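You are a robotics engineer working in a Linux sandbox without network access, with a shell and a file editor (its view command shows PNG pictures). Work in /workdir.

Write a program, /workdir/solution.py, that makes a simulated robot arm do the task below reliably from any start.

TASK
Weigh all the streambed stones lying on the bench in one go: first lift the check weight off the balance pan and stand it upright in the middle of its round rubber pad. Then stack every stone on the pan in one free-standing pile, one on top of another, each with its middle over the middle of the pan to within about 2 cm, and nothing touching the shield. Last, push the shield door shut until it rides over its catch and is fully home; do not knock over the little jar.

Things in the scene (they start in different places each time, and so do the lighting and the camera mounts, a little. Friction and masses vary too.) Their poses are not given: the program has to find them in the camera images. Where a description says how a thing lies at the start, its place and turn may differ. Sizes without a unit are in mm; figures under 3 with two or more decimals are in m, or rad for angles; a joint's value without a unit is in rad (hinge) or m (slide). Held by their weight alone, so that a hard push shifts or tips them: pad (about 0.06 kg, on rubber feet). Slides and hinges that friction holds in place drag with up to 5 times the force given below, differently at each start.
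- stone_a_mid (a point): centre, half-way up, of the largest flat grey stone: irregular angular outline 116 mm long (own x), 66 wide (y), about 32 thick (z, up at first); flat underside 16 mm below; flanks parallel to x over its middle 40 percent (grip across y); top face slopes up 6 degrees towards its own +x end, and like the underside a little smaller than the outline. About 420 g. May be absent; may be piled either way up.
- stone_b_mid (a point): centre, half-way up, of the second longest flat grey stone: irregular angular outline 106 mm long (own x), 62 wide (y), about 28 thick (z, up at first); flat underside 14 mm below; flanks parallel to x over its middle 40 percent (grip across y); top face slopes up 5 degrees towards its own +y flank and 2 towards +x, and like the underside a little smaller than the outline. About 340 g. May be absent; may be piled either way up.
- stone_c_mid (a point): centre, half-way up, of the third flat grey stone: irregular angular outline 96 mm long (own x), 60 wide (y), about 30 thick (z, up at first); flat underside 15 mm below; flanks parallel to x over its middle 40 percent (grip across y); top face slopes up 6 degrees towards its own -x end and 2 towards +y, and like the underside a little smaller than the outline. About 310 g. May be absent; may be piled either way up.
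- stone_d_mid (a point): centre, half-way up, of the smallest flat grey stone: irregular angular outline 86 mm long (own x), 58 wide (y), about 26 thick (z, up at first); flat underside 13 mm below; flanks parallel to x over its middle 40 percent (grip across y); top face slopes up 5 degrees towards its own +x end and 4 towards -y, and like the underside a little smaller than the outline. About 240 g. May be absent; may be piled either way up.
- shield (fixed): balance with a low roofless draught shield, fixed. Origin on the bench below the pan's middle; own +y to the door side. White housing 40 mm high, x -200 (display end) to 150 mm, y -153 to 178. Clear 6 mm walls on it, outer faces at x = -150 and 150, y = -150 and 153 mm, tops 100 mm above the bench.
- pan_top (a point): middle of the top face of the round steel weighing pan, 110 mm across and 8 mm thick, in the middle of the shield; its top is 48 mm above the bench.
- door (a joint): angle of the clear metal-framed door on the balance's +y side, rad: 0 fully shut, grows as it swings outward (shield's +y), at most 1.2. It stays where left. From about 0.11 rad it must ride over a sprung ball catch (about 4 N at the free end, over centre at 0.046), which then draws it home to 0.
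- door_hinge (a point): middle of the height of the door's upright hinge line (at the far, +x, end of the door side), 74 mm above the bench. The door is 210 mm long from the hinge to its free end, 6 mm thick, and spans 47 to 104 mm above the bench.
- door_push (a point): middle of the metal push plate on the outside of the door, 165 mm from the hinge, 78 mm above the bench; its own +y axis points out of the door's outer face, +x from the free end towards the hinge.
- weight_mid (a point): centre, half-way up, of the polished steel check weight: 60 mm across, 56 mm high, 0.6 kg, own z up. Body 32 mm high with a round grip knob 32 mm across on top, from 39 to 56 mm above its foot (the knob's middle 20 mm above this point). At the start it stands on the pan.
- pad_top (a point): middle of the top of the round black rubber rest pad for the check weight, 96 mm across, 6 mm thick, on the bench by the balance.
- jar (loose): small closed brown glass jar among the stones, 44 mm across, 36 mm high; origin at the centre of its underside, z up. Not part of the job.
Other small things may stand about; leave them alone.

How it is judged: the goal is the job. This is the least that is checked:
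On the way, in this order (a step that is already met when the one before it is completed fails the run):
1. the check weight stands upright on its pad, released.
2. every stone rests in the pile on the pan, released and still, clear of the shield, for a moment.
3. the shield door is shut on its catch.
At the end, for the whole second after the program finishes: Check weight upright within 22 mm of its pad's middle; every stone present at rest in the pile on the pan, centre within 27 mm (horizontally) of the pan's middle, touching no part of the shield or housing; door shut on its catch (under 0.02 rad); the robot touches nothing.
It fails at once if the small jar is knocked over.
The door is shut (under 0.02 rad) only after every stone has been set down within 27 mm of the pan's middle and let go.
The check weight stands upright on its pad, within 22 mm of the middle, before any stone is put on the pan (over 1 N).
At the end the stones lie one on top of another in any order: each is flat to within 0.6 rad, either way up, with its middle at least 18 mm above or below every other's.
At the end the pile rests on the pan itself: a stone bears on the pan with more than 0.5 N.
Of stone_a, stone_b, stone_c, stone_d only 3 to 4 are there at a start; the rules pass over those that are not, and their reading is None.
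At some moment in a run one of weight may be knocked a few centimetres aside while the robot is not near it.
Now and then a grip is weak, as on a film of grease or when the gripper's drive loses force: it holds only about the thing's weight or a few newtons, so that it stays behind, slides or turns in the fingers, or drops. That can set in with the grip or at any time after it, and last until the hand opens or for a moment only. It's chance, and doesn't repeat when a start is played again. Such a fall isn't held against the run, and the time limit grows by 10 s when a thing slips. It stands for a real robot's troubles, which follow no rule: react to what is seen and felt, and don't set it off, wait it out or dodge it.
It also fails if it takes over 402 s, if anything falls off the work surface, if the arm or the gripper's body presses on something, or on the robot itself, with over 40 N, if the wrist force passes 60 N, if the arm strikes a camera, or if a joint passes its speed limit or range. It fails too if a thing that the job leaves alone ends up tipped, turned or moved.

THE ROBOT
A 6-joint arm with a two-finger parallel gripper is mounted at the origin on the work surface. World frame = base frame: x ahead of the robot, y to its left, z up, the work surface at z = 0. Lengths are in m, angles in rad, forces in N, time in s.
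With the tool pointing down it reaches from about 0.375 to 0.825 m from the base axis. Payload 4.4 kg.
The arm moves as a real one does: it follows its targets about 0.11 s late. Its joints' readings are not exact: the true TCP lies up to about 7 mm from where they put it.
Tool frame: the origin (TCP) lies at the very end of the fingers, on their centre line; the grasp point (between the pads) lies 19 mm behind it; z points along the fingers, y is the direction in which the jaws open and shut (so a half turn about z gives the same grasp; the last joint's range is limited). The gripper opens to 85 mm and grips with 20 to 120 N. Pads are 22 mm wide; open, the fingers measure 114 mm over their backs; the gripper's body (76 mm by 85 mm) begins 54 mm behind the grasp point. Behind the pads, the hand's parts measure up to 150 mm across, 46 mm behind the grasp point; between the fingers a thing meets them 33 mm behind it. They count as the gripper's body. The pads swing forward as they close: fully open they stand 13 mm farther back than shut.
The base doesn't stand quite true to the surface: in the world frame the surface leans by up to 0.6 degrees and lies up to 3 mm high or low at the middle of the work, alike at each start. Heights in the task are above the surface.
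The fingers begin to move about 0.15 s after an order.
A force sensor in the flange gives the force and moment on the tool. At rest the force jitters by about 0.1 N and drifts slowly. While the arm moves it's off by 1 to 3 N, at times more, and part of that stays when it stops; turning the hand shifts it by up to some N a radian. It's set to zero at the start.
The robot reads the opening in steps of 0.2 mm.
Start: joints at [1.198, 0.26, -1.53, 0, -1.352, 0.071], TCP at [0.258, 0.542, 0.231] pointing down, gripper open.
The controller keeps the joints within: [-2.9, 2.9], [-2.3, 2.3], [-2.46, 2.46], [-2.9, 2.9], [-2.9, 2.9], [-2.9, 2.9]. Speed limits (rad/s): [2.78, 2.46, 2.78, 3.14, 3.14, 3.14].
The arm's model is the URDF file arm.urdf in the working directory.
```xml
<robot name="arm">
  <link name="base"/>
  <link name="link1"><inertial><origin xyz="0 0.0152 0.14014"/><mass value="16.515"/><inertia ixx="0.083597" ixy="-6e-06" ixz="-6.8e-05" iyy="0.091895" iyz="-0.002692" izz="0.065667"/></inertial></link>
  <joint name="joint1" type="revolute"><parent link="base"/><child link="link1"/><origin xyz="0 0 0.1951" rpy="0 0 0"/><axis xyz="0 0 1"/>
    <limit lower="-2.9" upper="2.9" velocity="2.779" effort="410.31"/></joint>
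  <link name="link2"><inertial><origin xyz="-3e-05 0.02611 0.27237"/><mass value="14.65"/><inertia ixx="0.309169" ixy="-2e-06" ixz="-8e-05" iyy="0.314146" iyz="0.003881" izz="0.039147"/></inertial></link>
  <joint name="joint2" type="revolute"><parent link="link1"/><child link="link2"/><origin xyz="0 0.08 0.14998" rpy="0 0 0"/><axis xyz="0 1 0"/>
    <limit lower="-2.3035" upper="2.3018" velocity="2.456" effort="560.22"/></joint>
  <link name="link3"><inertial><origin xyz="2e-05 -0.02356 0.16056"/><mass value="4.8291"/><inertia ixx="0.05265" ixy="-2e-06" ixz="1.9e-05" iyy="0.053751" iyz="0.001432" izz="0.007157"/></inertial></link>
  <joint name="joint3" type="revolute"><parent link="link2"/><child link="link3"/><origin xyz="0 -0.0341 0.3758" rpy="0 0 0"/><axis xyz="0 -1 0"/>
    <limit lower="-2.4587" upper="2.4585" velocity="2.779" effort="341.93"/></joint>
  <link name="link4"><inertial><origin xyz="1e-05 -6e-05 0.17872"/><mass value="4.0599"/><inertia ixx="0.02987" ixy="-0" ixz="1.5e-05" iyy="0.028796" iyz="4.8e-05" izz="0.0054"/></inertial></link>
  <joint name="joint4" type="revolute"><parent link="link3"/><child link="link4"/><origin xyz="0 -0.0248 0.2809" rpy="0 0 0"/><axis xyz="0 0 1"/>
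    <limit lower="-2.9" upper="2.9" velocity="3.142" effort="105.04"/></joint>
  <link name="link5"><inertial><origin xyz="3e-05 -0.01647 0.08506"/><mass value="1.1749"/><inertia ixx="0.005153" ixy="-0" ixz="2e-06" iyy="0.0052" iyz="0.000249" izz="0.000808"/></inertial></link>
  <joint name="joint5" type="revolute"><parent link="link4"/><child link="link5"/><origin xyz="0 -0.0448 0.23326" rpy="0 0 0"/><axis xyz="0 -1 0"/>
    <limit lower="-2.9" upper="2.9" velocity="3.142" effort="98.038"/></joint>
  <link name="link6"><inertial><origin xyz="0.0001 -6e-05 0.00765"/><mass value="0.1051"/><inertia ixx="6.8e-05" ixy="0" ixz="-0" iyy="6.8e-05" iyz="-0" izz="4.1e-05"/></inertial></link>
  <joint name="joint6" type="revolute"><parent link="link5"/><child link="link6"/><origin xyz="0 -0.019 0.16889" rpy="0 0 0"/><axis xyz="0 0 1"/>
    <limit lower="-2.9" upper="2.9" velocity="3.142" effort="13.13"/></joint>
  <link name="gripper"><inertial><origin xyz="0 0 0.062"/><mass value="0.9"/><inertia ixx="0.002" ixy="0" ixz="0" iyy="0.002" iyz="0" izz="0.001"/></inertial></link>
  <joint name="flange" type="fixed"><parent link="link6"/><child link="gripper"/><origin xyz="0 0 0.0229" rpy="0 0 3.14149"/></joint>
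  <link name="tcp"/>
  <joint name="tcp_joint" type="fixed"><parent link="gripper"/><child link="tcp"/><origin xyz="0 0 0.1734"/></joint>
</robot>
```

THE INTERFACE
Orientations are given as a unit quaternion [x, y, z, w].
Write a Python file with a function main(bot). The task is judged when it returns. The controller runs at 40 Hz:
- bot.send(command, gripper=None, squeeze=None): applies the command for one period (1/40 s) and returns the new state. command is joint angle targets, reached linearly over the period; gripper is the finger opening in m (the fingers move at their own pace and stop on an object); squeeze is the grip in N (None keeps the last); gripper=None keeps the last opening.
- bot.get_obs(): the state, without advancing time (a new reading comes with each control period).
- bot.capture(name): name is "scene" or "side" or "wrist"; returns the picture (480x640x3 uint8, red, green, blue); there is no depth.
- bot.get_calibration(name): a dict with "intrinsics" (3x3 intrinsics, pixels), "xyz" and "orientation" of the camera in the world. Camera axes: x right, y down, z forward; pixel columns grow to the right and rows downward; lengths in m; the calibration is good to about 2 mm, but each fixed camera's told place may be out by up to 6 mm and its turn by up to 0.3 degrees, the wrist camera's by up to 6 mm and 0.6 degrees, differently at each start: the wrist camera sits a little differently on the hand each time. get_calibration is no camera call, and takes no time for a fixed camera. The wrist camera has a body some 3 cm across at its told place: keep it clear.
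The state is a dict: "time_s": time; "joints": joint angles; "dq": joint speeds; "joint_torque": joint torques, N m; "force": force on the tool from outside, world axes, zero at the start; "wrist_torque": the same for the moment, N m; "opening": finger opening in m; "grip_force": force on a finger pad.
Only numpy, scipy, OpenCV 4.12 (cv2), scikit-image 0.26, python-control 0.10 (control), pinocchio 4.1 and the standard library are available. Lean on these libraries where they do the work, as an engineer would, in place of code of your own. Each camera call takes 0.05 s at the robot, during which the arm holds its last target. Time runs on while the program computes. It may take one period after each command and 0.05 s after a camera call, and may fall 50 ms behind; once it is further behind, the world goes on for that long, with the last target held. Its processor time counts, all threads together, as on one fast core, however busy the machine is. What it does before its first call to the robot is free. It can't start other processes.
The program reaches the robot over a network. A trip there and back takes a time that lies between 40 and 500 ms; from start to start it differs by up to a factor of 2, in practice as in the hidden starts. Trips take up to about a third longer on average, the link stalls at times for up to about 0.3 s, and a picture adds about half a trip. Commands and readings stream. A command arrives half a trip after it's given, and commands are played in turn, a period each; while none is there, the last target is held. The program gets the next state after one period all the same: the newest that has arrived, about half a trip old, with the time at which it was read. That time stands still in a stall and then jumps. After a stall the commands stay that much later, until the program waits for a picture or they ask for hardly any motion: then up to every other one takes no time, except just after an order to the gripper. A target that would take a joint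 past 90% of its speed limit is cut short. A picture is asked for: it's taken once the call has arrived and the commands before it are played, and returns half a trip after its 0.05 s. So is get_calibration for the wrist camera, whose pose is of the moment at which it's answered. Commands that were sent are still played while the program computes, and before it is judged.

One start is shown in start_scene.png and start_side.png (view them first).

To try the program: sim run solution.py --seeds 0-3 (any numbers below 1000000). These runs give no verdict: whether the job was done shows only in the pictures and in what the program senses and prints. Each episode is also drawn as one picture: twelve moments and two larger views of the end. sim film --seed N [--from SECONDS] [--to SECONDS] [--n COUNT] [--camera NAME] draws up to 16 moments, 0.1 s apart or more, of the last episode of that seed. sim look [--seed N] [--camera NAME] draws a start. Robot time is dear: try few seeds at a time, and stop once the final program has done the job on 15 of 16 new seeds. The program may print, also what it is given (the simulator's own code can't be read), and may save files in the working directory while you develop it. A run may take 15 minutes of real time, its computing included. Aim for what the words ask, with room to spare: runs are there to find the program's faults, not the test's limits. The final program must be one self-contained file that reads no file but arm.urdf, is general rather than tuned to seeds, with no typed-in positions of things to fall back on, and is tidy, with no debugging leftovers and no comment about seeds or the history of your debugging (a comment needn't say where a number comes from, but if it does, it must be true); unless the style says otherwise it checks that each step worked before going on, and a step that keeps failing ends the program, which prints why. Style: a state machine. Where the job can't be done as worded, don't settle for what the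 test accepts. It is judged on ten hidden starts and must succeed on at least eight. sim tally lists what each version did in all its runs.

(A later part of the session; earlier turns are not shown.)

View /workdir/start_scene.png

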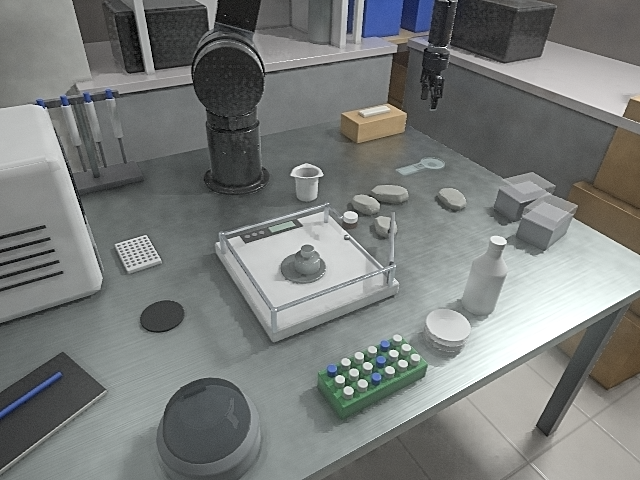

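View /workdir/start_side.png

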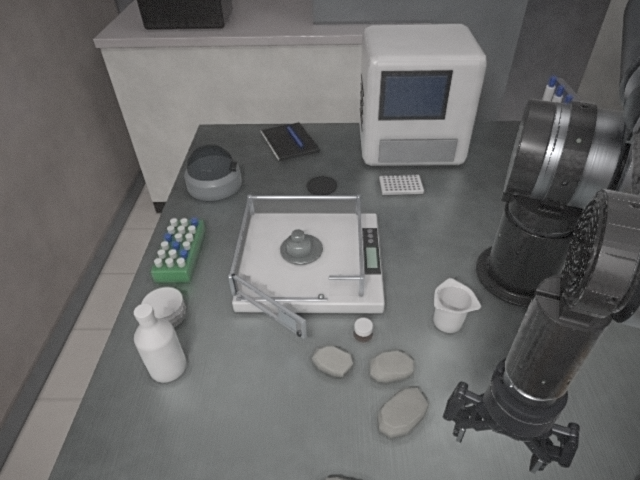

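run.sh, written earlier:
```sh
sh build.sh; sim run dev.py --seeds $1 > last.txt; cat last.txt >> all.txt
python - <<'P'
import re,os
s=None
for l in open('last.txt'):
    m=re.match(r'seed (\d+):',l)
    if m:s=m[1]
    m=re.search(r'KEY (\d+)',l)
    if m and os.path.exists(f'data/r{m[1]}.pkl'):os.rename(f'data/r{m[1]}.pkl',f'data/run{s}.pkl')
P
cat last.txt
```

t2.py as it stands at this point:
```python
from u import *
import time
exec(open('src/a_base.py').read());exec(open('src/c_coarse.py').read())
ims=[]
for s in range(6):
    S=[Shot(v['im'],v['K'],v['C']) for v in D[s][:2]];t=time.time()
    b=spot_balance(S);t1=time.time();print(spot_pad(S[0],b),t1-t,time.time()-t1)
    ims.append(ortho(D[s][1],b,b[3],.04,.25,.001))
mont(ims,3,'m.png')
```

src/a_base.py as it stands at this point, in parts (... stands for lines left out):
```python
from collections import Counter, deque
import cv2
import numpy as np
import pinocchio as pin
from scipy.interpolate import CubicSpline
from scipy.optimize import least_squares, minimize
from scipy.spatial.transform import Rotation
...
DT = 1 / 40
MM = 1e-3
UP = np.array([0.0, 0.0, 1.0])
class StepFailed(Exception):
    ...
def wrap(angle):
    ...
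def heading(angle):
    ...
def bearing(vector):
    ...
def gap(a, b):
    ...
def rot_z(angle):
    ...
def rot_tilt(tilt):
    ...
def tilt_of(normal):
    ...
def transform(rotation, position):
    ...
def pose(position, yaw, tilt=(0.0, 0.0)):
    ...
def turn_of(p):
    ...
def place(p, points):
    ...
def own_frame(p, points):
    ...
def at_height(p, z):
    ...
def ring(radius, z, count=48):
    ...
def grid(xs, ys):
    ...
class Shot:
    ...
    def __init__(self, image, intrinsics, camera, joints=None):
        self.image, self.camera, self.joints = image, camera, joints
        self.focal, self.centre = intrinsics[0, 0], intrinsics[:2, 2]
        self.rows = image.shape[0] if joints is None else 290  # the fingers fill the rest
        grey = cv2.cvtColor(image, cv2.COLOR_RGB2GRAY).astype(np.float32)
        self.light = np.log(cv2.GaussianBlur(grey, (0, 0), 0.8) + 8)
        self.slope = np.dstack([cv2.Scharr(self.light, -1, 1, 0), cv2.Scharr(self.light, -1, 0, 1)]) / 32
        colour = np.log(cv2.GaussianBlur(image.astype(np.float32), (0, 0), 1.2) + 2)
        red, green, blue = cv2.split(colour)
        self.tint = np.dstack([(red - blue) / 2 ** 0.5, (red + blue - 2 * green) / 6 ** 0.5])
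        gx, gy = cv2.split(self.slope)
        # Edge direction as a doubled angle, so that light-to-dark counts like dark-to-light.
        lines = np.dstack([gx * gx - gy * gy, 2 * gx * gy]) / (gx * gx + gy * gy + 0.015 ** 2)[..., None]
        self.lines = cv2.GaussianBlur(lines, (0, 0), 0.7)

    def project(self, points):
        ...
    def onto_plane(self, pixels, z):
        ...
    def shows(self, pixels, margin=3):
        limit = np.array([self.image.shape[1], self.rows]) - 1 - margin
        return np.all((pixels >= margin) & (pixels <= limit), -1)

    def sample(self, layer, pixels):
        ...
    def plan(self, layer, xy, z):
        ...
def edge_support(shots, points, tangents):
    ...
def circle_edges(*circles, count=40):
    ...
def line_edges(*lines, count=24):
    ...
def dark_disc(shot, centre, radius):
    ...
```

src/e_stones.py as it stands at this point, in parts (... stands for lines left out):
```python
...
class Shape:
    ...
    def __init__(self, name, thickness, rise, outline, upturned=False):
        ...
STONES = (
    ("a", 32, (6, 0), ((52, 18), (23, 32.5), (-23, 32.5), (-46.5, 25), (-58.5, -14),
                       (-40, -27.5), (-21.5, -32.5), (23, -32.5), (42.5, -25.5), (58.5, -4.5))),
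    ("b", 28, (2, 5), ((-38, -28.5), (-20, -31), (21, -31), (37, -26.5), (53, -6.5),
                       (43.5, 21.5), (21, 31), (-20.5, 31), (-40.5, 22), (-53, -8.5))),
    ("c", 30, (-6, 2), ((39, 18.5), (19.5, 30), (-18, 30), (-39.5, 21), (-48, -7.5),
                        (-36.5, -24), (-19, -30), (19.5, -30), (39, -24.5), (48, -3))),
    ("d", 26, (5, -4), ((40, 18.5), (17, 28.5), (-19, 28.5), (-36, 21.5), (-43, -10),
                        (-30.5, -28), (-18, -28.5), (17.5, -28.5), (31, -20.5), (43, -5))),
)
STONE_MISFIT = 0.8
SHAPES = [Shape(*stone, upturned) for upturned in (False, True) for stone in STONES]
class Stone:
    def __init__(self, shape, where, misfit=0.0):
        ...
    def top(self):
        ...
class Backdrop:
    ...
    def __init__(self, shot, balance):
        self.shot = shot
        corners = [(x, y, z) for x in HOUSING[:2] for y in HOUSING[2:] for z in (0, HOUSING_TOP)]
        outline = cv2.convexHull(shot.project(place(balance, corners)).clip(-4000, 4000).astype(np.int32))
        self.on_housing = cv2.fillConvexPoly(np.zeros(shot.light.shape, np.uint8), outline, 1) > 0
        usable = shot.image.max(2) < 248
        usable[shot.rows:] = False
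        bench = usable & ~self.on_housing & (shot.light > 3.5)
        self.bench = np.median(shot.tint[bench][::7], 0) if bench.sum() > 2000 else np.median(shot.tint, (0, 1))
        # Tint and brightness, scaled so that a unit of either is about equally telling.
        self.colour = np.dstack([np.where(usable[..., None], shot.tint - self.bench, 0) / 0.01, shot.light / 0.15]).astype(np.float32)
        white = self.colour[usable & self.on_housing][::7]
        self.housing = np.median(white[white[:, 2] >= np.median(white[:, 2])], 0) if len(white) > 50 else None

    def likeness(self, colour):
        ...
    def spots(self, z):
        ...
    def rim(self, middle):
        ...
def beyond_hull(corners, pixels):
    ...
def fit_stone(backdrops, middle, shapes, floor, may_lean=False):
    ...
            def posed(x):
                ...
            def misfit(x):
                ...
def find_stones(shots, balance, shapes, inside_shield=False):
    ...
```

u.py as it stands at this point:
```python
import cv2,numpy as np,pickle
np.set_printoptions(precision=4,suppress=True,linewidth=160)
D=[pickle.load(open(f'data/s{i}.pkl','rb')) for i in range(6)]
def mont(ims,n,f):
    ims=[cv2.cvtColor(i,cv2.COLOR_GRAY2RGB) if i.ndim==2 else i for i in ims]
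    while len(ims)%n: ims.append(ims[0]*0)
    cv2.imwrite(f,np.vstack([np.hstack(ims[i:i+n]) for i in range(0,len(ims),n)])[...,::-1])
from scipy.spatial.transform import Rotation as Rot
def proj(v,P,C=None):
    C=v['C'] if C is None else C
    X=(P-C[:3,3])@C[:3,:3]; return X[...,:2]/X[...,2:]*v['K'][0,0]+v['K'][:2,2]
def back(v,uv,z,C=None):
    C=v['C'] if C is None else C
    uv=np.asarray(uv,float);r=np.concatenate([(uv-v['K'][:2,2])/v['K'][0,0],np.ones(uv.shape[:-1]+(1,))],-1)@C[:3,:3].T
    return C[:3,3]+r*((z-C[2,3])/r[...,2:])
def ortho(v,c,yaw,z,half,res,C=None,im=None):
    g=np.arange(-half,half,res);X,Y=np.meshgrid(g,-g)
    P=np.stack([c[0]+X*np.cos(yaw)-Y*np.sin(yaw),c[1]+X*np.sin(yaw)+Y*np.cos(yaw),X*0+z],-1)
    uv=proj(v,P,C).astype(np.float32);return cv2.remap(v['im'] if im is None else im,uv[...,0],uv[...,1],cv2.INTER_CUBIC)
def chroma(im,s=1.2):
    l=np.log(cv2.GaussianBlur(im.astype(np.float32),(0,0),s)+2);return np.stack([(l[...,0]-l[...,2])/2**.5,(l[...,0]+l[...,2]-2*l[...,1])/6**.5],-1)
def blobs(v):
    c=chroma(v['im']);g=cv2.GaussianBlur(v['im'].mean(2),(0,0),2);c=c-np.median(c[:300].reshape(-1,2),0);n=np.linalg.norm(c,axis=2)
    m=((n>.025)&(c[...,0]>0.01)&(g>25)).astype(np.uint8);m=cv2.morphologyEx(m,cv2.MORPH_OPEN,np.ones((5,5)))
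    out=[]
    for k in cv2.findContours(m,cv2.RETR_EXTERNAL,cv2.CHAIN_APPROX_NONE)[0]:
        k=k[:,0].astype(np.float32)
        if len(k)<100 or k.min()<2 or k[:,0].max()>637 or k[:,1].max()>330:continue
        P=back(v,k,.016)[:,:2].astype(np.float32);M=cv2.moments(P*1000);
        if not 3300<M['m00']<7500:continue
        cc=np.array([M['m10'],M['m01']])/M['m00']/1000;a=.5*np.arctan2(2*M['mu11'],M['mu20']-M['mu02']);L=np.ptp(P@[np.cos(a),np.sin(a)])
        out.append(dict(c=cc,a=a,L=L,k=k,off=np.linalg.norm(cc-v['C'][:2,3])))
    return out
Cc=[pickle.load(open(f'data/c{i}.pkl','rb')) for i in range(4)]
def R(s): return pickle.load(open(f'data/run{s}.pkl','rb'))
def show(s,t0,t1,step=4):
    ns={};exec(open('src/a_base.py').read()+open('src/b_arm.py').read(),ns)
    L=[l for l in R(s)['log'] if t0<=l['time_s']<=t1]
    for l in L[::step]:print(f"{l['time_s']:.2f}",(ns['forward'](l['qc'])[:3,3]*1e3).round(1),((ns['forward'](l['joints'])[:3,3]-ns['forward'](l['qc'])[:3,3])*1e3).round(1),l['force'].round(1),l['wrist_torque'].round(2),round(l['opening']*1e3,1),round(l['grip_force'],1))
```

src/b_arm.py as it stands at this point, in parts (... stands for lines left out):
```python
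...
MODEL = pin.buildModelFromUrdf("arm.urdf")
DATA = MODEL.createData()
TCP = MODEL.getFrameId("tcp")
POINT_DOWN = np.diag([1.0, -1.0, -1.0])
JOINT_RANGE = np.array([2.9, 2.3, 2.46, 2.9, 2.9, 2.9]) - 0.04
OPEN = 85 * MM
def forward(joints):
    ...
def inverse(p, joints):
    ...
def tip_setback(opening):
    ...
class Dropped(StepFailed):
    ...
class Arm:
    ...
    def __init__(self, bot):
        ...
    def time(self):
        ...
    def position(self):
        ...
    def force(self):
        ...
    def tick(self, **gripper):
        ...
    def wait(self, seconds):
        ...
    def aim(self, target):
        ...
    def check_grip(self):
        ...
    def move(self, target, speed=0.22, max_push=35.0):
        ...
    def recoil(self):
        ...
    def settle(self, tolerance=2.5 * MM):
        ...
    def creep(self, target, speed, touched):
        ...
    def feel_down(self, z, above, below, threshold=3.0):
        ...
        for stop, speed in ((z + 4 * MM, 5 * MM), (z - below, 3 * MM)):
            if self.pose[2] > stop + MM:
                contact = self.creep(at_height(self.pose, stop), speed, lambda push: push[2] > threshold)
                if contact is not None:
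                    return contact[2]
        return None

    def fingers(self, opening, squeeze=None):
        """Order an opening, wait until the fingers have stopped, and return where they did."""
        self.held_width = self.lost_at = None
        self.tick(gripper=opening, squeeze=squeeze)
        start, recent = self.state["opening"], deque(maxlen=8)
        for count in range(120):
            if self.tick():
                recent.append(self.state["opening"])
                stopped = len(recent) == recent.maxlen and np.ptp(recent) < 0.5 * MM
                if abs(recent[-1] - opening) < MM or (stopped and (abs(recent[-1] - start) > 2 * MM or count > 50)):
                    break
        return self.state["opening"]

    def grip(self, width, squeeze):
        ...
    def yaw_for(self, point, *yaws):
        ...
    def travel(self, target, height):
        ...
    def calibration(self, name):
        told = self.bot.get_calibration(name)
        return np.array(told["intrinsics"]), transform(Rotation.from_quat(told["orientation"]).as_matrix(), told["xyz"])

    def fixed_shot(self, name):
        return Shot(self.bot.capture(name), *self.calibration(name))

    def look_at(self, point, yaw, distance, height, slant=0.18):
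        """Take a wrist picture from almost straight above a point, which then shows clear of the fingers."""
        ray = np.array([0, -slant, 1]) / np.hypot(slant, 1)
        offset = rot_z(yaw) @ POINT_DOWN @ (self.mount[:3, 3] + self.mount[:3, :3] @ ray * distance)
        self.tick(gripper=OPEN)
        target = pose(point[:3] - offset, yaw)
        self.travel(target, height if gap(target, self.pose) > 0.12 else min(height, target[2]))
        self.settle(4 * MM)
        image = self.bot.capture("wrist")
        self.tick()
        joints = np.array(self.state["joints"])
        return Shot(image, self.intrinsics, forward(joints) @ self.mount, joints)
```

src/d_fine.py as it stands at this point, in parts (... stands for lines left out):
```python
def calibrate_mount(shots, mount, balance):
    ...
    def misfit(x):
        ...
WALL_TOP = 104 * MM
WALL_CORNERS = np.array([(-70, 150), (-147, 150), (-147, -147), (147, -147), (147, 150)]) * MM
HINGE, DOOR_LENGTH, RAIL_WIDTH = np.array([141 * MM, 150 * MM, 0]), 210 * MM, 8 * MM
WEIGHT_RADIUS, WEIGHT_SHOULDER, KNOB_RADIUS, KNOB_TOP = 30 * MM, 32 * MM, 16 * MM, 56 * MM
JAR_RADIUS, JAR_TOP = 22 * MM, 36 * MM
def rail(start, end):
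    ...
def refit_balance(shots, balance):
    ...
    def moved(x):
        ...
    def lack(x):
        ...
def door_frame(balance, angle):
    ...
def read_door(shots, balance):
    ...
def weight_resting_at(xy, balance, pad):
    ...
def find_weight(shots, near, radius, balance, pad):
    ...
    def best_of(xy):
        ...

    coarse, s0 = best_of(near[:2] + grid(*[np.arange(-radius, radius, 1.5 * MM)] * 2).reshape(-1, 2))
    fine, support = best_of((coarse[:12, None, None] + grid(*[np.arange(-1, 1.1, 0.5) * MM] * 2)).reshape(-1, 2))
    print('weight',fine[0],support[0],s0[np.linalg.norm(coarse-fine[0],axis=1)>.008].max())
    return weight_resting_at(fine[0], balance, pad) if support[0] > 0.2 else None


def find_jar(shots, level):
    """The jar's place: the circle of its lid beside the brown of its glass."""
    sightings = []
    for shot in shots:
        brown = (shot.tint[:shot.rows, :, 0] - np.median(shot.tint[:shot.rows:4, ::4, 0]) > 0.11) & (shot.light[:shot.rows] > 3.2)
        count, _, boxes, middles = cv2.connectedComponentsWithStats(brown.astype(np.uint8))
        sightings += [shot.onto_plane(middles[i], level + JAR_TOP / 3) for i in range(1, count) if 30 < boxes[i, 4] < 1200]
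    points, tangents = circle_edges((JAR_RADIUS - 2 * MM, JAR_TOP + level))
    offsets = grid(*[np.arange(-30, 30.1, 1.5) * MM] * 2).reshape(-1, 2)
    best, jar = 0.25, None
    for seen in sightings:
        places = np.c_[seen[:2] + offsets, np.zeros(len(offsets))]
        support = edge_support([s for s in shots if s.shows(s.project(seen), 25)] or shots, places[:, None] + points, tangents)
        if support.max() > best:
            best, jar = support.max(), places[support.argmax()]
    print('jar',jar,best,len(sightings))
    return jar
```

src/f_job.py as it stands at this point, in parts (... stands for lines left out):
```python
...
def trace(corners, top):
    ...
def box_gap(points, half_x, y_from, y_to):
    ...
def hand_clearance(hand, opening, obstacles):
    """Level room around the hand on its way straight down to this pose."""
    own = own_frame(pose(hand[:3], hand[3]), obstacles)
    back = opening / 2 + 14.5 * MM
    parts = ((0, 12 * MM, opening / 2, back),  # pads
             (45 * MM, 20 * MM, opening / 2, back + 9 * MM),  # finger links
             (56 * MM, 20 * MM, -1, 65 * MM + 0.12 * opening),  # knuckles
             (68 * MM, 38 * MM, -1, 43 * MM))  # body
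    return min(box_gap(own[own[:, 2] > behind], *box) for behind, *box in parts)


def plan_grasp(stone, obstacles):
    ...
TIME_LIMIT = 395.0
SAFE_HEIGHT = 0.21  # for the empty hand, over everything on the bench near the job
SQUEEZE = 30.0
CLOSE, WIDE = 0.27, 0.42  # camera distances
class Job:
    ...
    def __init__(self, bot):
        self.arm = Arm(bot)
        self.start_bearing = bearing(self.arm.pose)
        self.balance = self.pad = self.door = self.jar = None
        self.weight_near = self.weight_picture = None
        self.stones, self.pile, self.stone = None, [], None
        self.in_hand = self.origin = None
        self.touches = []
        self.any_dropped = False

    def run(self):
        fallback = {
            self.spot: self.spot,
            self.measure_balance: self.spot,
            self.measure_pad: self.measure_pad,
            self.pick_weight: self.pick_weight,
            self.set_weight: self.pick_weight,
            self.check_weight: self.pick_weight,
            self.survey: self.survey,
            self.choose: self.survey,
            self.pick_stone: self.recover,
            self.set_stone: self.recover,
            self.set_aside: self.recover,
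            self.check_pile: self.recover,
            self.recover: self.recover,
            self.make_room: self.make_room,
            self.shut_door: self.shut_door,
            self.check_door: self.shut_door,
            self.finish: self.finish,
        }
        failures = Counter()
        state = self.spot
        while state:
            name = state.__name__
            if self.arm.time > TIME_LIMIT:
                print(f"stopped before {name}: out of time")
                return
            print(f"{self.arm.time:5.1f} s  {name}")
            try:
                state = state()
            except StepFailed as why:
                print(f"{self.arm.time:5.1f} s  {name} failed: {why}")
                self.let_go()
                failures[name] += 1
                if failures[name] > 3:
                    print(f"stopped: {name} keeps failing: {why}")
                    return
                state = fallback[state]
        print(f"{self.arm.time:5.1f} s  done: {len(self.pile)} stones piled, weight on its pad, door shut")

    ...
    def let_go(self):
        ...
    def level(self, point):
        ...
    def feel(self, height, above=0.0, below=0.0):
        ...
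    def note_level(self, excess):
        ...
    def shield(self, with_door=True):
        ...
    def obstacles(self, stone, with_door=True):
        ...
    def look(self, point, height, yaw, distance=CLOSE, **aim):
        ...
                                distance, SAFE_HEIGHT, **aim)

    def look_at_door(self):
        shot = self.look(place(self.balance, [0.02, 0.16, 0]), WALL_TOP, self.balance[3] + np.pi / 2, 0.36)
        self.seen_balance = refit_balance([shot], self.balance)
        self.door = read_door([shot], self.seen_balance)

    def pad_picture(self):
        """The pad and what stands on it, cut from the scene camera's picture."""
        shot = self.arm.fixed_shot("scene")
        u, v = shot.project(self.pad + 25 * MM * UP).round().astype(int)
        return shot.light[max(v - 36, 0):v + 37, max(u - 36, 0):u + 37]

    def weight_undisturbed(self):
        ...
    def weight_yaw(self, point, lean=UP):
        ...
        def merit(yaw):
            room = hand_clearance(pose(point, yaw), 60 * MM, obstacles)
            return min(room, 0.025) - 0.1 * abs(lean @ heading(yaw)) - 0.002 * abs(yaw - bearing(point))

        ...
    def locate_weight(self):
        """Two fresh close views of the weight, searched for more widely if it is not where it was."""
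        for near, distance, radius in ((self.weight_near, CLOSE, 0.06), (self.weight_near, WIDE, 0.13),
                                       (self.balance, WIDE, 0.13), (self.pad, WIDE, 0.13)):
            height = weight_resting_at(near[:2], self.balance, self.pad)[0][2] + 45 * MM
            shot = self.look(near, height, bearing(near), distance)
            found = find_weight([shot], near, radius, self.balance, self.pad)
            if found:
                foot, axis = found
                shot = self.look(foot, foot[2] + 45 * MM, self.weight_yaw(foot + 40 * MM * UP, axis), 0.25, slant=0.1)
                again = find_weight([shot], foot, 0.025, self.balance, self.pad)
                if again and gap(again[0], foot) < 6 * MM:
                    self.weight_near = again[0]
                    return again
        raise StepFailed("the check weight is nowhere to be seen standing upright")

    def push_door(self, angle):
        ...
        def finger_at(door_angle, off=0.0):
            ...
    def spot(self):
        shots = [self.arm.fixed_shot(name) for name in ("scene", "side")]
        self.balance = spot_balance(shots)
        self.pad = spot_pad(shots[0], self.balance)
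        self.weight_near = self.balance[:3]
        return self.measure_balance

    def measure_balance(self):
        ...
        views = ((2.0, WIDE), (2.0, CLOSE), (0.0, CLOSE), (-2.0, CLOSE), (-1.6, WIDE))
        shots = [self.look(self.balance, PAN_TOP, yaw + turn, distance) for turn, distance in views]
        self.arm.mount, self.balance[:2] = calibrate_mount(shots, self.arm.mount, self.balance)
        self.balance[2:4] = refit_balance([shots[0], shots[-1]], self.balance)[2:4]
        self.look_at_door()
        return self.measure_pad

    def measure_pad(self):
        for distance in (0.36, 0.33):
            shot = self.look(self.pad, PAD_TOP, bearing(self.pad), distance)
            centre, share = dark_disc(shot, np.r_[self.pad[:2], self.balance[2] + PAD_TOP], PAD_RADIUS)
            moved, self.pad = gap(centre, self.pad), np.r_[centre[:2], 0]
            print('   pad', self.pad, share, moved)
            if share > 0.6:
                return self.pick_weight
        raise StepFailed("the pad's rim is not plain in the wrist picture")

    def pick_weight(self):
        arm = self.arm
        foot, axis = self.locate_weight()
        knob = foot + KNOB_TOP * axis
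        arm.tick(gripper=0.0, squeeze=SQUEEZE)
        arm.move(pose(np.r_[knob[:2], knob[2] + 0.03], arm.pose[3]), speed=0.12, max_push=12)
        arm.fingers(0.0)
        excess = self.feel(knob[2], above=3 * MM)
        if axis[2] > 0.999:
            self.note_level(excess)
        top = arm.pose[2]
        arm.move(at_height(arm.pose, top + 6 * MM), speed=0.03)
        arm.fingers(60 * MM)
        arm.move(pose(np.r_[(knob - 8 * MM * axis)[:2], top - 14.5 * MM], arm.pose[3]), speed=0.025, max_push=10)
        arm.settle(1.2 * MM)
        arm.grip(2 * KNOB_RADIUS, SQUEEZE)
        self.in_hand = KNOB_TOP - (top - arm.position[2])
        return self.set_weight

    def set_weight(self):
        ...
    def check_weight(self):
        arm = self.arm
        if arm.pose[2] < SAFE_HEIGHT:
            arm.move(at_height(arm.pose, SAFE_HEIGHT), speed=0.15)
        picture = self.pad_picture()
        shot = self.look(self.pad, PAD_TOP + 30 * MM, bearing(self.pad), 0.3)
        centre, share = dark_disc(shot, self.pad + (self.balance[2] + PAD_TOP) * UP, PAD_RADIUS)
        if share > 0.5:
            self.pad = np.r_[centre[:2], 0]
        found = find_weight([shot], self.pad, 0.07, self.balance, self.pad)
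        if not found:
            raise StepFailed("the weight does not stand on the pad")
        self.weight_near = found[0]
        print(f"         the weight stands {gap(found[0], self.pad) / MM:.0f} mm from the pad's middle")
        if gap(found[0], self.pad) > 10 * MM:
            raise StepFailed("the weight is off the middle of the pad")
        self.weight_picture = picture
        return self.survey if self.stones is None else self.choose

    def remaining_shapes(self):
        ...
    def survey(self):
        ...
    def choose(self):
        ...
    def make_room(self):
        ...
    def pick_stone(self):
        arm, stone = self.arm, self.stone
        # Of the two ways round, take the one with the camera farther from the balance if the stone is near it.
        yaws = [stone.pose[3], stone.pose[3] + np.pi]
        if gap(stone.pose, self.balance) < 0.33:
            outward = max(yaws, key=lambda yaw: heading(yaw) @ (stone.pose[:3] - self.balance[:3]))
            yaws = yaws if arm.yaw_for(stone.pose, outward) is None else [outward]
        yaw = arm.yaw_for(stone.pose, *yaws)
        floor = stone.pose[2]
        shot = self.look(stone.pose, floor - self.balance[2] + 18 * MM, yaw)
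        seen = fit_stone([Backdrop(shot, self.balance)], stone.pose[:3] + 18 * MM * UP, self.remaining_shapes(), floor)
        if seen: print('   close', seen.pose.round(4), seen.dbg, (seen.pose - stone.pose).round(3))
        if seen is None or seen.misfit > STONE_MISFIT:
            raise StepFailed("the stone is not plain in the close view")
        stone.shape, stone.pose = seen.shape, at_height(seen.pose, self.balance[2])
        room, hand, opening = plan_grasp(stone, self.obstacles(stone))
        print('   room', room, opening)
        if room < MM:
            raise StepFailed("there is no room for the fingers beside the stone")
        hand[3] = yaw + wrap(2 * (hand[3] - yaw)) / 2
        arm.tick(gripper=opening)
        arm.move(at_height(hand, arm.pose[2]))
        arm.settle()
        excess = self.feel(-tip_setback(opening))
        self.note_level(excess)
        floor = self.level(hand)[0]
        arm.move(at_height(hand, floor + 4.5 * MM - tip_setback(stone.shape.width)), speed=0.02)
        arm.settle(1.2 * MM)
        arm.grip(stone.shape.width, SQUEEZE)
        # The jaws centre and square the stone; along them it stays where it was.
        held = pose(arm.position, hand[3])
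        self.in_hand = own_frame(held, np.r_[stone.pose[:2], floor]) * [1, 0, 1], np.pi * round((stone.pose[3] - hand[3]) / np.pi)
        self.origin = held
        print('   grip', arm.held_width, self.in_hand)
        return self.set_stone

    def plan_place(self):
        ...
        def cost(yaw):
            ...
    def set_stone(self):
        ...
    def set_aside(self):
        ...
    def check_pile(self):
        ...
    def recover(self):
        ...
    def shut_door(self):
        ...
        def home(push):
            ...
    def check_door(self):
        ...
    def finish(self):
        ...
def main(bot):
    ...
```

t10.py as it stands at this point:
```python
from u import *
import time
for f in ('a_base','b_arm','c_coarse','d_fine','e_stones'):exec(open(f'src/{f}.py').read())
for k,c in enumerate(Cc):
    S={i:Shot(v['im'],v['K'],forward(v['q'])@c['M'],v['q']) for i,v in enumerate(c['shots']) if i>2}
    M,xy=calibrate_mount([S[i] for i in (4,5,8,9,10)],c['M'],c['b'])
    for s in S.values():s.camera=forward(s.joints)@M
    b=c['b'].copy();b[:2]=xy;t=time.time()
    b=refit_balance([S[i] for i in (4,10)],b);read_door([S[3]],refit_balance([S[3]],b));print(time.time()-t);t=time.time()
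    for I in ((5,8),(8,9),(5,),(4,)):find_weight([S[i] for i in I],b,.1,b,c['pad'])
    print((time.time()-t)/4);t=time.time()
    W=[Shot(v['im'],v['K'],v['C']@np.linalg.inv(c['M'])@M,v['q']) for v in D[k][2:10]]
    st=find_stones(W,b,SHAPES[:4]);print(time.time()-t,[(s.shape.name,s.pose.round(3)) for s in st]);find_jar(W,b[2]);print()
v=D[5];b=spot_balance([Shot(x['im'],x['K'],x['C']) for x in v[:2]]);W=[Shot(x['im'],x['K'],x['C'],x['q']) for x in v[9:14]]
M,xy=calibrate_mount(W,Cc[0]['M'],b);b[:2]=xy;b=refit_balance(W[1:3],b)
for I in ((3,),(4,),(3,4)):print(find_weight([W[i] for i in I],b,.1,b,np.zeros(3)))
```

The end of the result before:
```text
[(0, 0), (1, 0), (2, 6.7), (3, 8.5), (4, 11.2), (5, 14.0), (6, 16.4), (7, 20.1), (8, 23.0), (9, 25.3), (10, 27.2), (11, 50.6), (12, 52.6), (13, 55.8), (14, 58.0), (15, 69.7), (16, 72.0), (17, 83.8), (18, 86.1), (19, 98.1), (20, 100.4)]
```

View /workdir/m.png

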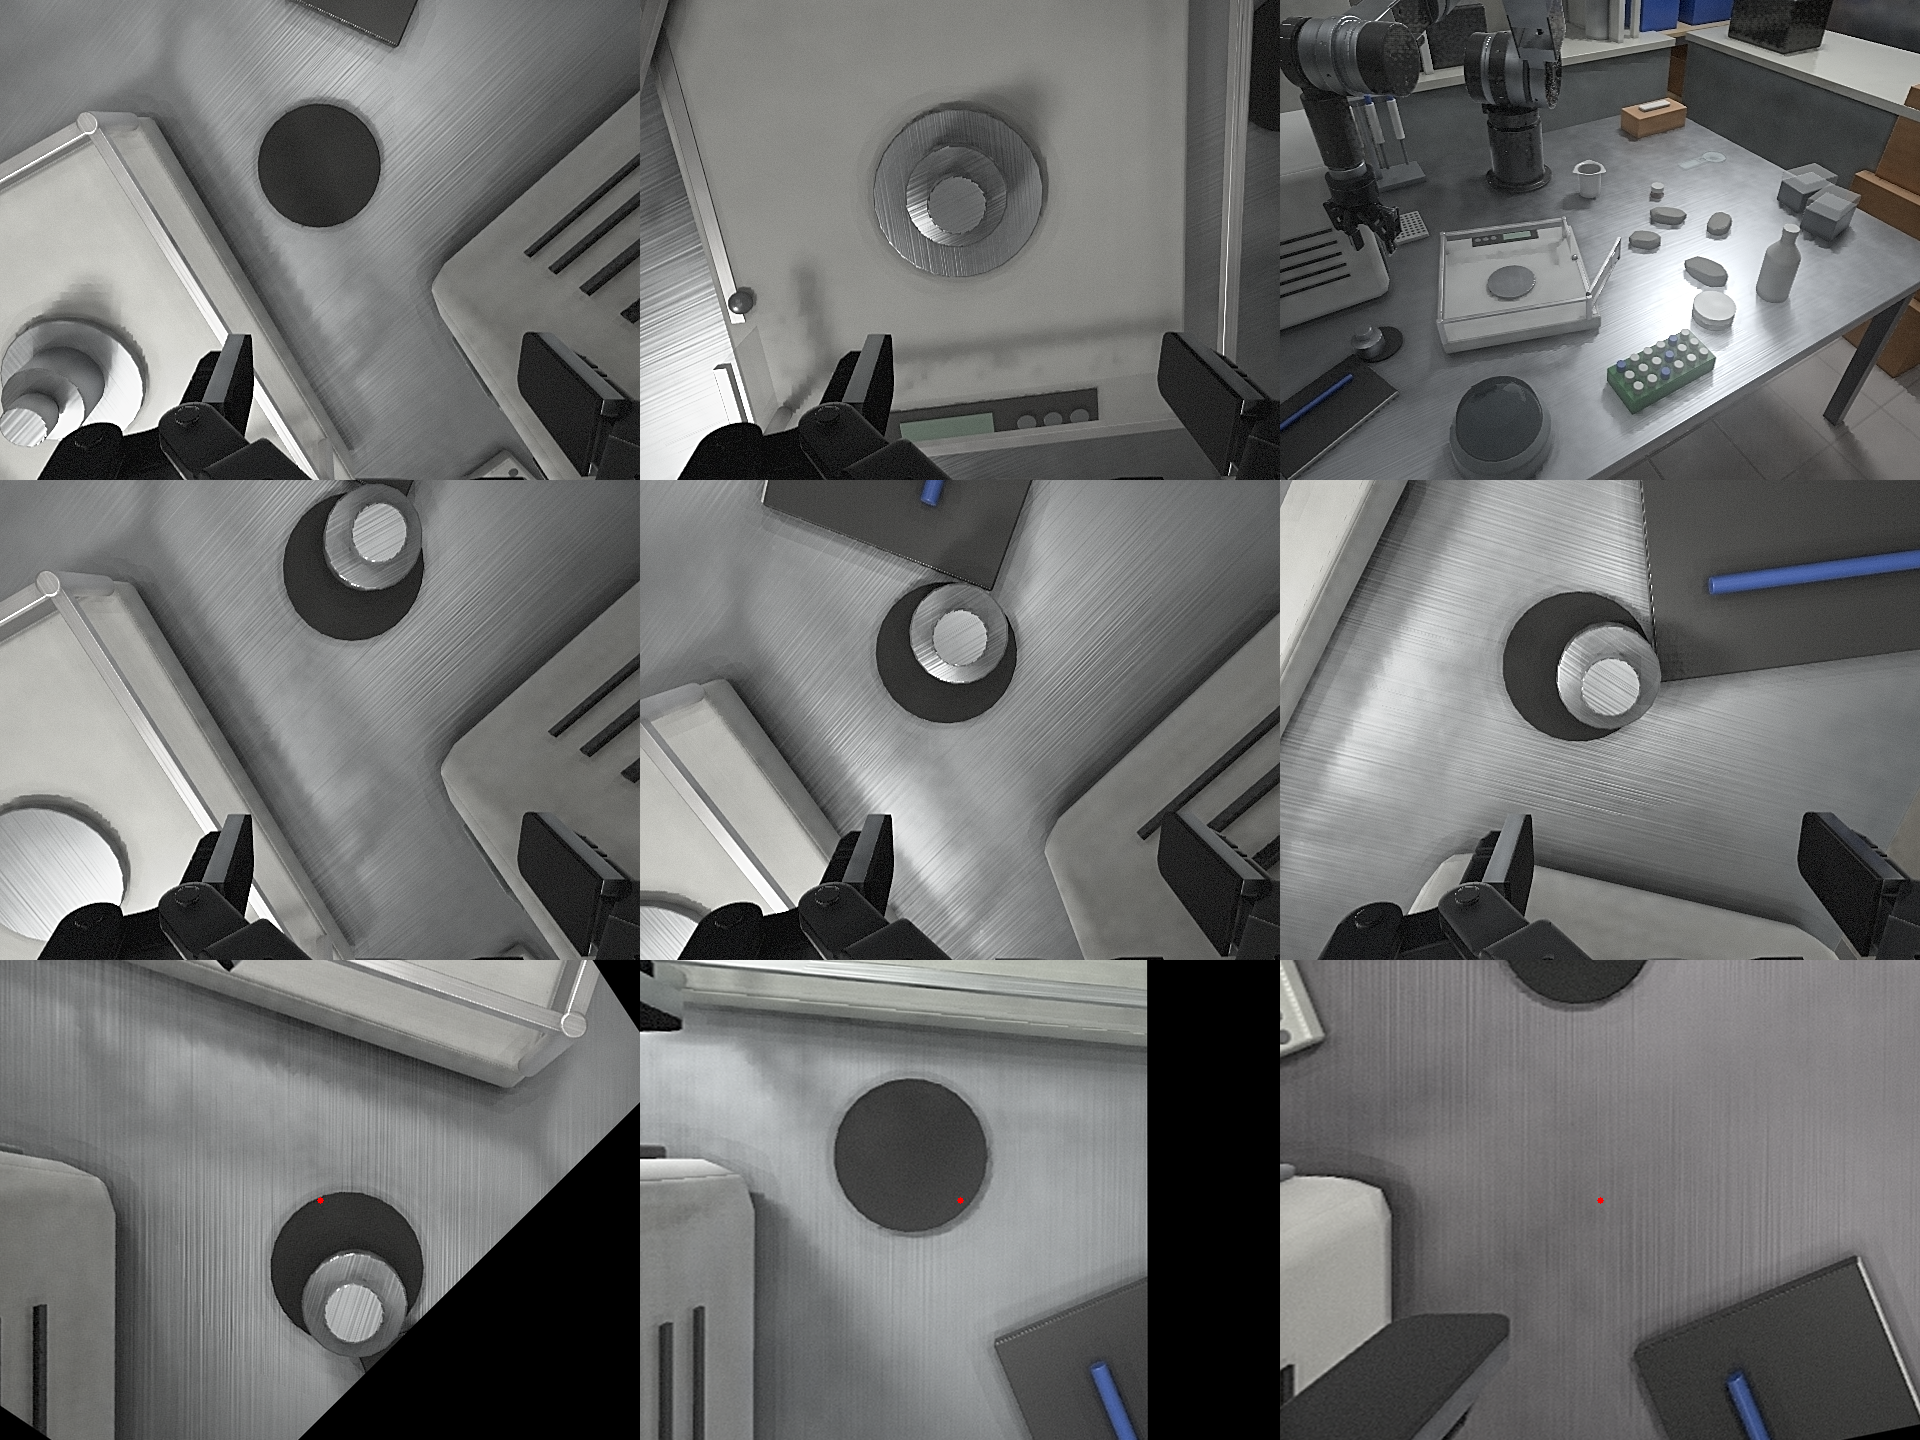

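```bash
cd /workdir; cat > ed.py <<'E'
def rep(f,*pairs):
    s=open(f).read()
    for a,b in zip(pairs[::2],pairs[1::2]):
        assert s.count(a)==1,(f,a,s.count(a));s=s.replace(a,b)
    open(f,'w').write(s)
def between(f,a,b,new):
    s=open(f).read();i=s.index(a);j=s.index(b,i) if b else len(s);open(f,'w').write(s[:i]+new+s[j:])
E
python - <<'E'
from ed import *
rep('src/a_base.py','''        self.rows = image.shape[0] if joints is None else 290  # the fingers fill the rest
''','''        self.rows = image.shape[0] if joints is None else 290  # the open fingers reach up to this row
''','''        return np.all((pixels >= margin) & (pixels <= limit), -1)
''','''        between_fingers = (np.abs(pixels[..., 0] - 378) < 92 - margin) & (np.abs(pixels[..., 1] - 330) < 70 - margin)
        return np.all((pixels >= margin) & (pixels <= limit), -1) | between_fingers
''')
rep('src/e_stones.py',"        usable[shot.rows:] = False\n","        usable &= shot.shows(grid(*map(np.arange, shot.light.shape[::-1])), 0)\n")
between('src/b_arm.py','    def look_at(','        self.tick(gripper=OPEN)','''    def look_at(self, point, yaw, distance, height, overhead=False):
        """Take a wrist picture of a point: with the hand right over it, or else with the camera nearly so."""
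        ray = np.array([0, -0.18, 1]) / np.hypot(0.18, 1)
        offset = rot_z(yaw) @ POINT_DOWN @ (self.mount[:3, 3] + self.mount[:3, :3] @ ray * distance)
        if overhead:
            offset[:2] = 0
''')
rep('src/d_fine.py','def find_jar(','''def find_pad(shot, near, level):
    """The pad's place, within 9 cm of a point, also with the weight standing on it; None if not there."""
    places = np.r_[near[:2], level + PAD_TOP] + np.pad(grid(*[np.arange(-90, 91, 3) * MM] * 2).reshape(-1, 1, 2), ((0, 0), (0, 0), (0, 1)))
    inner, outer = (shot.project(places + ring(PAD_RADIUS + step * MM, 0, 24)) for step in (-4, 4))
    rise = np.clip(shot.sample(shot.light, outer) - shot.sample(shot.light, inner), -0.3, 0.3) * shot.shows(outer)
    centre, share = dark_disc(shot, places[rise.mean(1).argmax(), 0], PAD_RADIUS)
    print('   pad', centre, share, rise.mean(1).max())
    return np.r_[centre[:2], 0] if share > 0.4 and rise.mean(1).max() > 0.1 else None


def pale_things(shot, pad, balance):
    """Points where pale things meet the bench around the pad. Their height is unknown, so they count as tall."""
    radii = np.arange(65, 190, 2) * MM
    points = pad + ring(1, 0, 120)[:, None] * radii[:, None]
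    light = shot.sample(shot.light, shot.project(points))
    foot = points[:, 2:-3][light[:, 5:] - light[:, :-5] > 0.4]
    return foot[~in_box(own_frame(balance, foot), HOUSING, 0.02)] + UP


def find_jar(''')
rep('src/f_job.py','''    return min(box_gap(own[own[:, 2] > behind], *box) for behind, *box in parts)
''','''    camera = box_gap(own[own[:, 2] > 115 * MM] - [71 * MM, 19 * MM, 0], 22 * MM, -1, 22 * MM)
    return min(camera, *(box_gap(own[own[:, 2] > behind], *box) for behind, *box in parts))
''','''        self.weight_near = self.balance[:3]
''','''        self.near_pad = pale_things(shots[0], self.pad, self.balance)
        self.weight_near = self.balance[:3]
''','self.balance = self.pad = self.door','self.balance = self.pad = self.near_pad = self.door',
'''            return min(room, 0.025) - 0.1 *''','''            maybe_room = hand_clearance(pose(point, yaw), OPEN, self.near_pad)
            return min(room, 0.025) + 0.5 * min(maybe_room, 0.04) - 0.1 *''',
'''        arm.move(at_height(arm.pose, top + 6 * MM), speed=0.03)
''','''        arm.back_off(UP)
''','''top - 14.5 * MM], arm.pose[3]), speed=0.025''','''top - 14.5 * MM], arm.pose[3]), speed=0.035''',
'''        floor = self.level(hand)[0]
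''','''        floor = self.level(hand)[0]
        arm.back_off(UP)
''','speed=0.02)\n        arm.settle(1.2','speed=0.025, max_push=10)\n        arm.settle(1.2',
'''        shot = self.look(self.pad, PAD_TOP + 30 * MM, bearing(self.pad), 0.3)
        centre, share = dark_disc(shot, self.pad + (self.balance[2] + PAD_TOP) * UP, PAD_RADIUS)
        if share > 0.5:
            self.pad = np.r_[centre[:2], 0]
        found = find_weight([shot], self.pad, 0.07, self.balance, self.pad)
''','''        found = find_weight([self.look_at_pad()], self.pad, 0.08, self.balance, self.pad)
''',"    def pad_picture(self):",'''    def look_at_pad(self):
        """Measure the pad anew, as a knock to the weight can drag it along."""
        shot = self.look(self.pad, PAD_TOP, self.weight_yaw(self.pad + 0.05 * UP), 0.35, overhead=True)
        pad = find_pad(shot, self.pad, self.balance[2])
        if pad is None:
            raise StepFailed("the pad's rim is not plain in the wrist picture")
        self.pad = pad
        return shot

    def pad_picture(self):''',
"shot = self.look(near, height, bearing(near), distance)","shot = self.look(near, height, self.weight_yaw(np.r_[near[:2], height]), distance, overhead=True)",
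"0.25, slant=0.1)","0.25, overhead=True)",
"            self.check_weight: self.pick_weight,","            self.check_weight: self.pick_weight,")
between('src/f_job.py','    def measure_pad(','    def pick_weight','''    def measure_pad(self):
        spotted = self.pad
        self.look_at_pad()
        self.near_pad += self.pad - spotted
        return self.pick_weight

''')
rep('src/b_arm.py','    def fingers(','''    def back_off(self, direction):
        """Leave a contact. The joints stick, so a much shorter move than this would not happen at all."""
        self.move(self.pose + np.r_[22 * MM * direction, 0, 0, 0], speed=0.06, max_push=45)
        self.settle(6 * MM)

    def fingers(''')
E
cat > t11.py <<'E'
from u import *
for f in ('a_base','b_arm','c_coarse','d_fine'):exec(open(f'src/{f}.py').read())
ims=[]
for s in range(6):
    S=[Shot(v['im'],v['K'],v['C']) for v in D[s][:2]];b=spot_balance(S);pad=spot_pad(S[0],b);P=pale_things(S[0],pad,b)
    im=ortho(D[s][0],pad,0,0,.2,.001)
    for p in P:cv2.circle(im,(int(200+(p[0]-pad[0])*1e3),int(200-(p[1]-pad[1])*1e3)),1,(255,0,0))
    ims.append(im)
mont(ims,3,'m.png')
r=R(0)
for i in (8,12,13,14):v=r['shots'][i];find_pad(Shot(v['im'],v['K'],v['C'],v['q']),r['pad'],r['b'][2])
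E
python t11.py | grep '  pad'; sh run.sh 0
```

View /workdir/m.png

```text
   pad [ 0.4815 -0.4917 -0.0025] 1.0 0.3
   pad [ 0.4965 -0.5427 -0.0025] 0.9027777777777778 0.25044373
   pad [ 0.4973 -0.5416 -0.0025] 0.9166666666666666 0.2255547
   pad [ 0.4971 -0.543  -0.0025] 0.8333333333333334 0.23958535
seed 0: ran (236.48 s, 2.98 s of it while the program computed)
  peaks (forces smoothed over 0.04 s; joint_speed as a share of its limit): {'wrist_N': 29.45, 'joint_speed': 0.68}
  printed:
      0.0 s  spot
    balance (np.float32(4.0490294), array([ 0.505 , -0.24  ,  0.    , -0.3108,  0.    ,  0.    ]))
    pad 0.54487866 0.15651791
      0.0 s  measure_balance
    calib [-3.6456 -3.6741 -0.4028 -0.5993  8.3539  1.1798 -0.0765 -3.0868] 0.9657091722939981 5
    refit [-1.0398  1.223  -2.5451 -1.7891] -0.5567390365805015
    refit [0.2141 0.1421 0.9349 1.9061] -0.6498541166181435
    door 0.5780000000000005 0.7190137777244876 0.4246586856163182
     20.2 s  measure_pad
       pad [ 0.4817 -0.4912 -0.0016] 1.0 0.3
     23.8 s  pick_weight
    weight [ 0.5079 -0.2421] 0.583320007528152 0.26532673699965426
    weight [ 0.5074 -0.2426] 0.575015396123145 0.25074711717154724
       felt -2.8 level 0.0 [  6.6 -10.2   0.3]
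     40.0 s  set_weight
       felt -0.9 level -2.8 [  5.9 -12.7  -5.6]
     51.3 s  check_weight
       pad [ 0.4967 -0.5418 -0.0016] 0.9027777777777778 0.2447715
    weight [ 0.5022 -0.5598] 0.7967641605659865 0.28678000567067646
             the weight stands 19 mm from the pad's middle
     54.2 s  check_weight failed: the weight is off the middle of the pad
     55.0 s  pick_weight
    weight [ 0.5017 -0.5598] 0.7751090568389798 0.30717408530830304
    weight [ 0.5017 -0.5603] 0.7457728929778514 0.30445901164397243
       felt -1.8 level -2.8 [ 6.8 -9.   0.2]
     69.7 s  set_weight
       felt 0.5 level -4.6 [ 6.6 -9.7 -5.6]
     77.3 s  check_weight
       pad [ 0.4961 -0.5424 -0.0016] 0.9583333333333334 0.3
    weight [ 0.4966 -0.5414] 0.7911765952830555 0.3875764179927405
             the weight stands 1 mm from the pad's middle
     80.4 s  survey
       cand [ 0.705 -0.259 -0.008  4.269  0.     0.   ] ([('c', np.float64(1.38)), ('a', np.float64(1.52)), ('b', np.float64(1.67))], [32])
       cand [ 0.816  0.111 -0.006  0.105  0.     0.   ] ([('a', np.float64(2.36)), ('b', np.float64(2.42)), ('a', np.float64(2.52))], [47])
       cand [ 0.501  0.14  -0.003  0.711  0.     0.   ] ([('d', np.float64(0.1)), ('d', np.float64(0.58)), ('c', np.float64(0.79))], [64])
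       cand [ 0.687  0.19  -0.004  0.202  0.     0.   ] ([('a', np.float64(0.2)), ('a', np.float64(0.62)), ('b', np.float64(1.66))], [64])
       cand [ 0.442  0.264 -0.003  3.92   0.     0.   ] ([('b', np.float64(0.08)), ('b', np.float64(0.61)), ('a', np.float64(0.84))], [64])
       cand [ 0.553  0.36  -0.003 -1.039  0.     0.   ] ([('c', np.float64(0.12)), ('b', np.float64(0.59)), ('b', np.float64(0.63))], [64])
       cand [ 0.2    0.128 -0.007 -1.777  0.     0.   ] ([('c', np.float64(0.61)), ('b', np.float64(0.64)), ('d', np.float64(0.72))], [41])
    jar [0.322  0.3161 0.    ] 0.8465205020439655 2
             stones on the bench: d, a, b, c, c
     92.1 s  choose
       watch 0.9939912 0.9939912
       rooms [116.3  41.6  41.  155.5  47.4] [np.float64(116.3), np.float64(41.6), np.float64(41.0), np.float64(155.5), np.float64(47.4)] 0.5780000000000005
     92.1 s  pick_stone
       close [0.6853 0.191  0.003  0.1983 0.     0.    ] ([('a', np.float64(0.12)), ('a', np.float64(0.51)), ('b', np.float64(1.22))], [64]) [-0.002  0.001  0.007 -0.004  0.     0.   ]
       room 0.10222881924955088 0.085
       felt 3.8 level -2.8 [ 6.5 -4.1  0.2]
       grip 0.065448 (array([-0.0003, -0.    ,  0.002 ]), 0.0)
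    109.0 s  set_stone
       watch 0.9939797 0.9939797
       felt 0.4 level -2.8 [ 5.7 -4.7 -4.1]
    121.4 s  check_pile
    124.4 s  choose
       watch 0.9936332 0.9936332
       rooms [ 41.6  41.  155.5  47.4] [np.float64(41.6), np.float64(41.0), np.float64(155.5), np.float64(47.4)] 0.5780000000000005
    124.4 s  pick_stone
       close [0.4415 0.2641 0.0002 3.921  0.     0.    ] ([('b', np.float64(0.05)), ('b', np.float64(0.6)), ('c', np.float64(0.78))], [64]) [-0.     0.001  0.004  0.001  0.     0.   ]
       room 0.04127570347522861 0.082
       felt -0.9 level 1.0 [ 2.6 -0.5 -0.1]
       grip 0.061408000000000004 (array([-0.0005,  0.    ,  0.0013]), 3.141592653589793)
    139.3 s  set_stone
       felt 0.1 level -2.8 [  4.5 -13.8  -2.1]
    151.3 s  check_pile
    154.1 s  choose
       watch 0.99351627 0.99351627
       rooms [142.6 155.5  51.7] [np.float64(142.6), np.float64(155.5), np.float64(135.3)] 0.5780000000000005
    154.1 s  pick_stone
       close [ 0.5512  0.362  -0.0002 -1.0607  0.      0.    ] ([('c', np.float64(0.04)), ('c', np.float64(0.52)), ('d', np.float64(0.98))], [64]) [-0.001  0.002  0.002 -0.022  0.     0.   ]
       room 0.14515144515511158 0.08
       felt 1.1 level 0.1 [  4.3 -14.9   0.3]
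       grip 0.059388 (array([ 0.0001, -0.    , -0.0002]), 0.0)
    170.6 s  set_stone
       felt 0.0 level -2.8 [ 5.8 -5.2 -2.7]
    182.7 s  check_pile
    185.0 s  choose
       watch 0.9939837 0.9939837
       rooms [155.5  51.7] [np.float64(155.5), np.float64(135.3)] 0.5780000000000005
    185.0 s  pick_stone
    185.3 s  pick_stone failed: the hand cannot reach [0.241 0.039 0.219 1.223 0.    0.   ]
    185.4 s  recover
    185.4 s  survey
       cand [ 0.694 -0.283 -0.007  4.387  0.     0.   ] ([('d', np.float64(1.37)), ('d', np.float64(1.43)), ('d', np.float64(1.86))], [31])
       cand [ 0.803  0.115 -0.006  0.303  0.     0.   ] ([('d', np.float64(2.86)), ('d', np.float64(3.09)), ('d', np.float64(4.04))], [46])
       cand [ 0.501  0.14  -0.004  0.72   0.     0.   ] ([('d', np.float64(0.1)), ('d', np.float64(0.55)), ('d', np.float64(0.65))], [64])
       cand [ 0.201  0.131 -0.008  1.446  0.     0.   ] ([('d', np.float64(0.81)), ('d', np.float64(0.87)), ('d', np.float64(1.16))], [40])
    jar [0.322  0.3163 0.    ] 0.8459354276133303 2
             stones on the bench: d
    195.3 s  choose
       watch 0.99356455 0.99356455
       rooms [51.5] [np.float64(135.5)] 0.5780000000000005
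    195.3 s  pick_stone
       close [0.5012 0.1403 0.0001 0.7079 0.     0.    ] ([('d', np.float64(0.07)), ('d', np.float64(0.54)), ('d', np.float64(0.65))], [64]) [-0.     0.001  0.004 -0.012  0.     0.   ]
       room 0.05202125646894301 0.077
       felt -0.3 level 0.1 [ 3.3 -1.   0.1]
       grip 0.057368 (array([-0.    ,  0.    ,  0.0002]), 0.0)
    211.1 s  set_stone
       felt 0.5 level -2.8 [ 3.2 -1.2 -3.1]
    222.5 s  check_pile
    224.9 s  survey
    Traceback (most recent call last):
      File "/workdir/dev.py", line 1264, in main
        try: job.run()
             ~~~~~~~^^
      File "/workdir/dev.py", line 876, in run
        state = state()
      File "/workdir/dev.py", line 1094, in survey
        self.stones = find_stones(shots, self.balance, self.remaining_shapes())
                      ~~~~~~~~~~~^^^^^^^^^^^^^^^^^^^^^^^^^^^^^^^^^^^^^^^^^^^^^^
      File "/workdir/dev.py", line 779, in find_stones
        stone = fit_stone(backdrops, spot, shapes, floor, may_lean=inside_shield)
      File "/workdir/dev.py", line 764, in fit_stone
        fits[0].dbg = [(f.shape.name, round(f.misfit, 2)) for f in fits[:3]], [len(r) for _, r in rims]
        ~~~~^^^
    IndexError: list index out of range
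    KEY 129862
seed 0 drawn, picture: /workdir/pics/film_18_0.png
1 run
```

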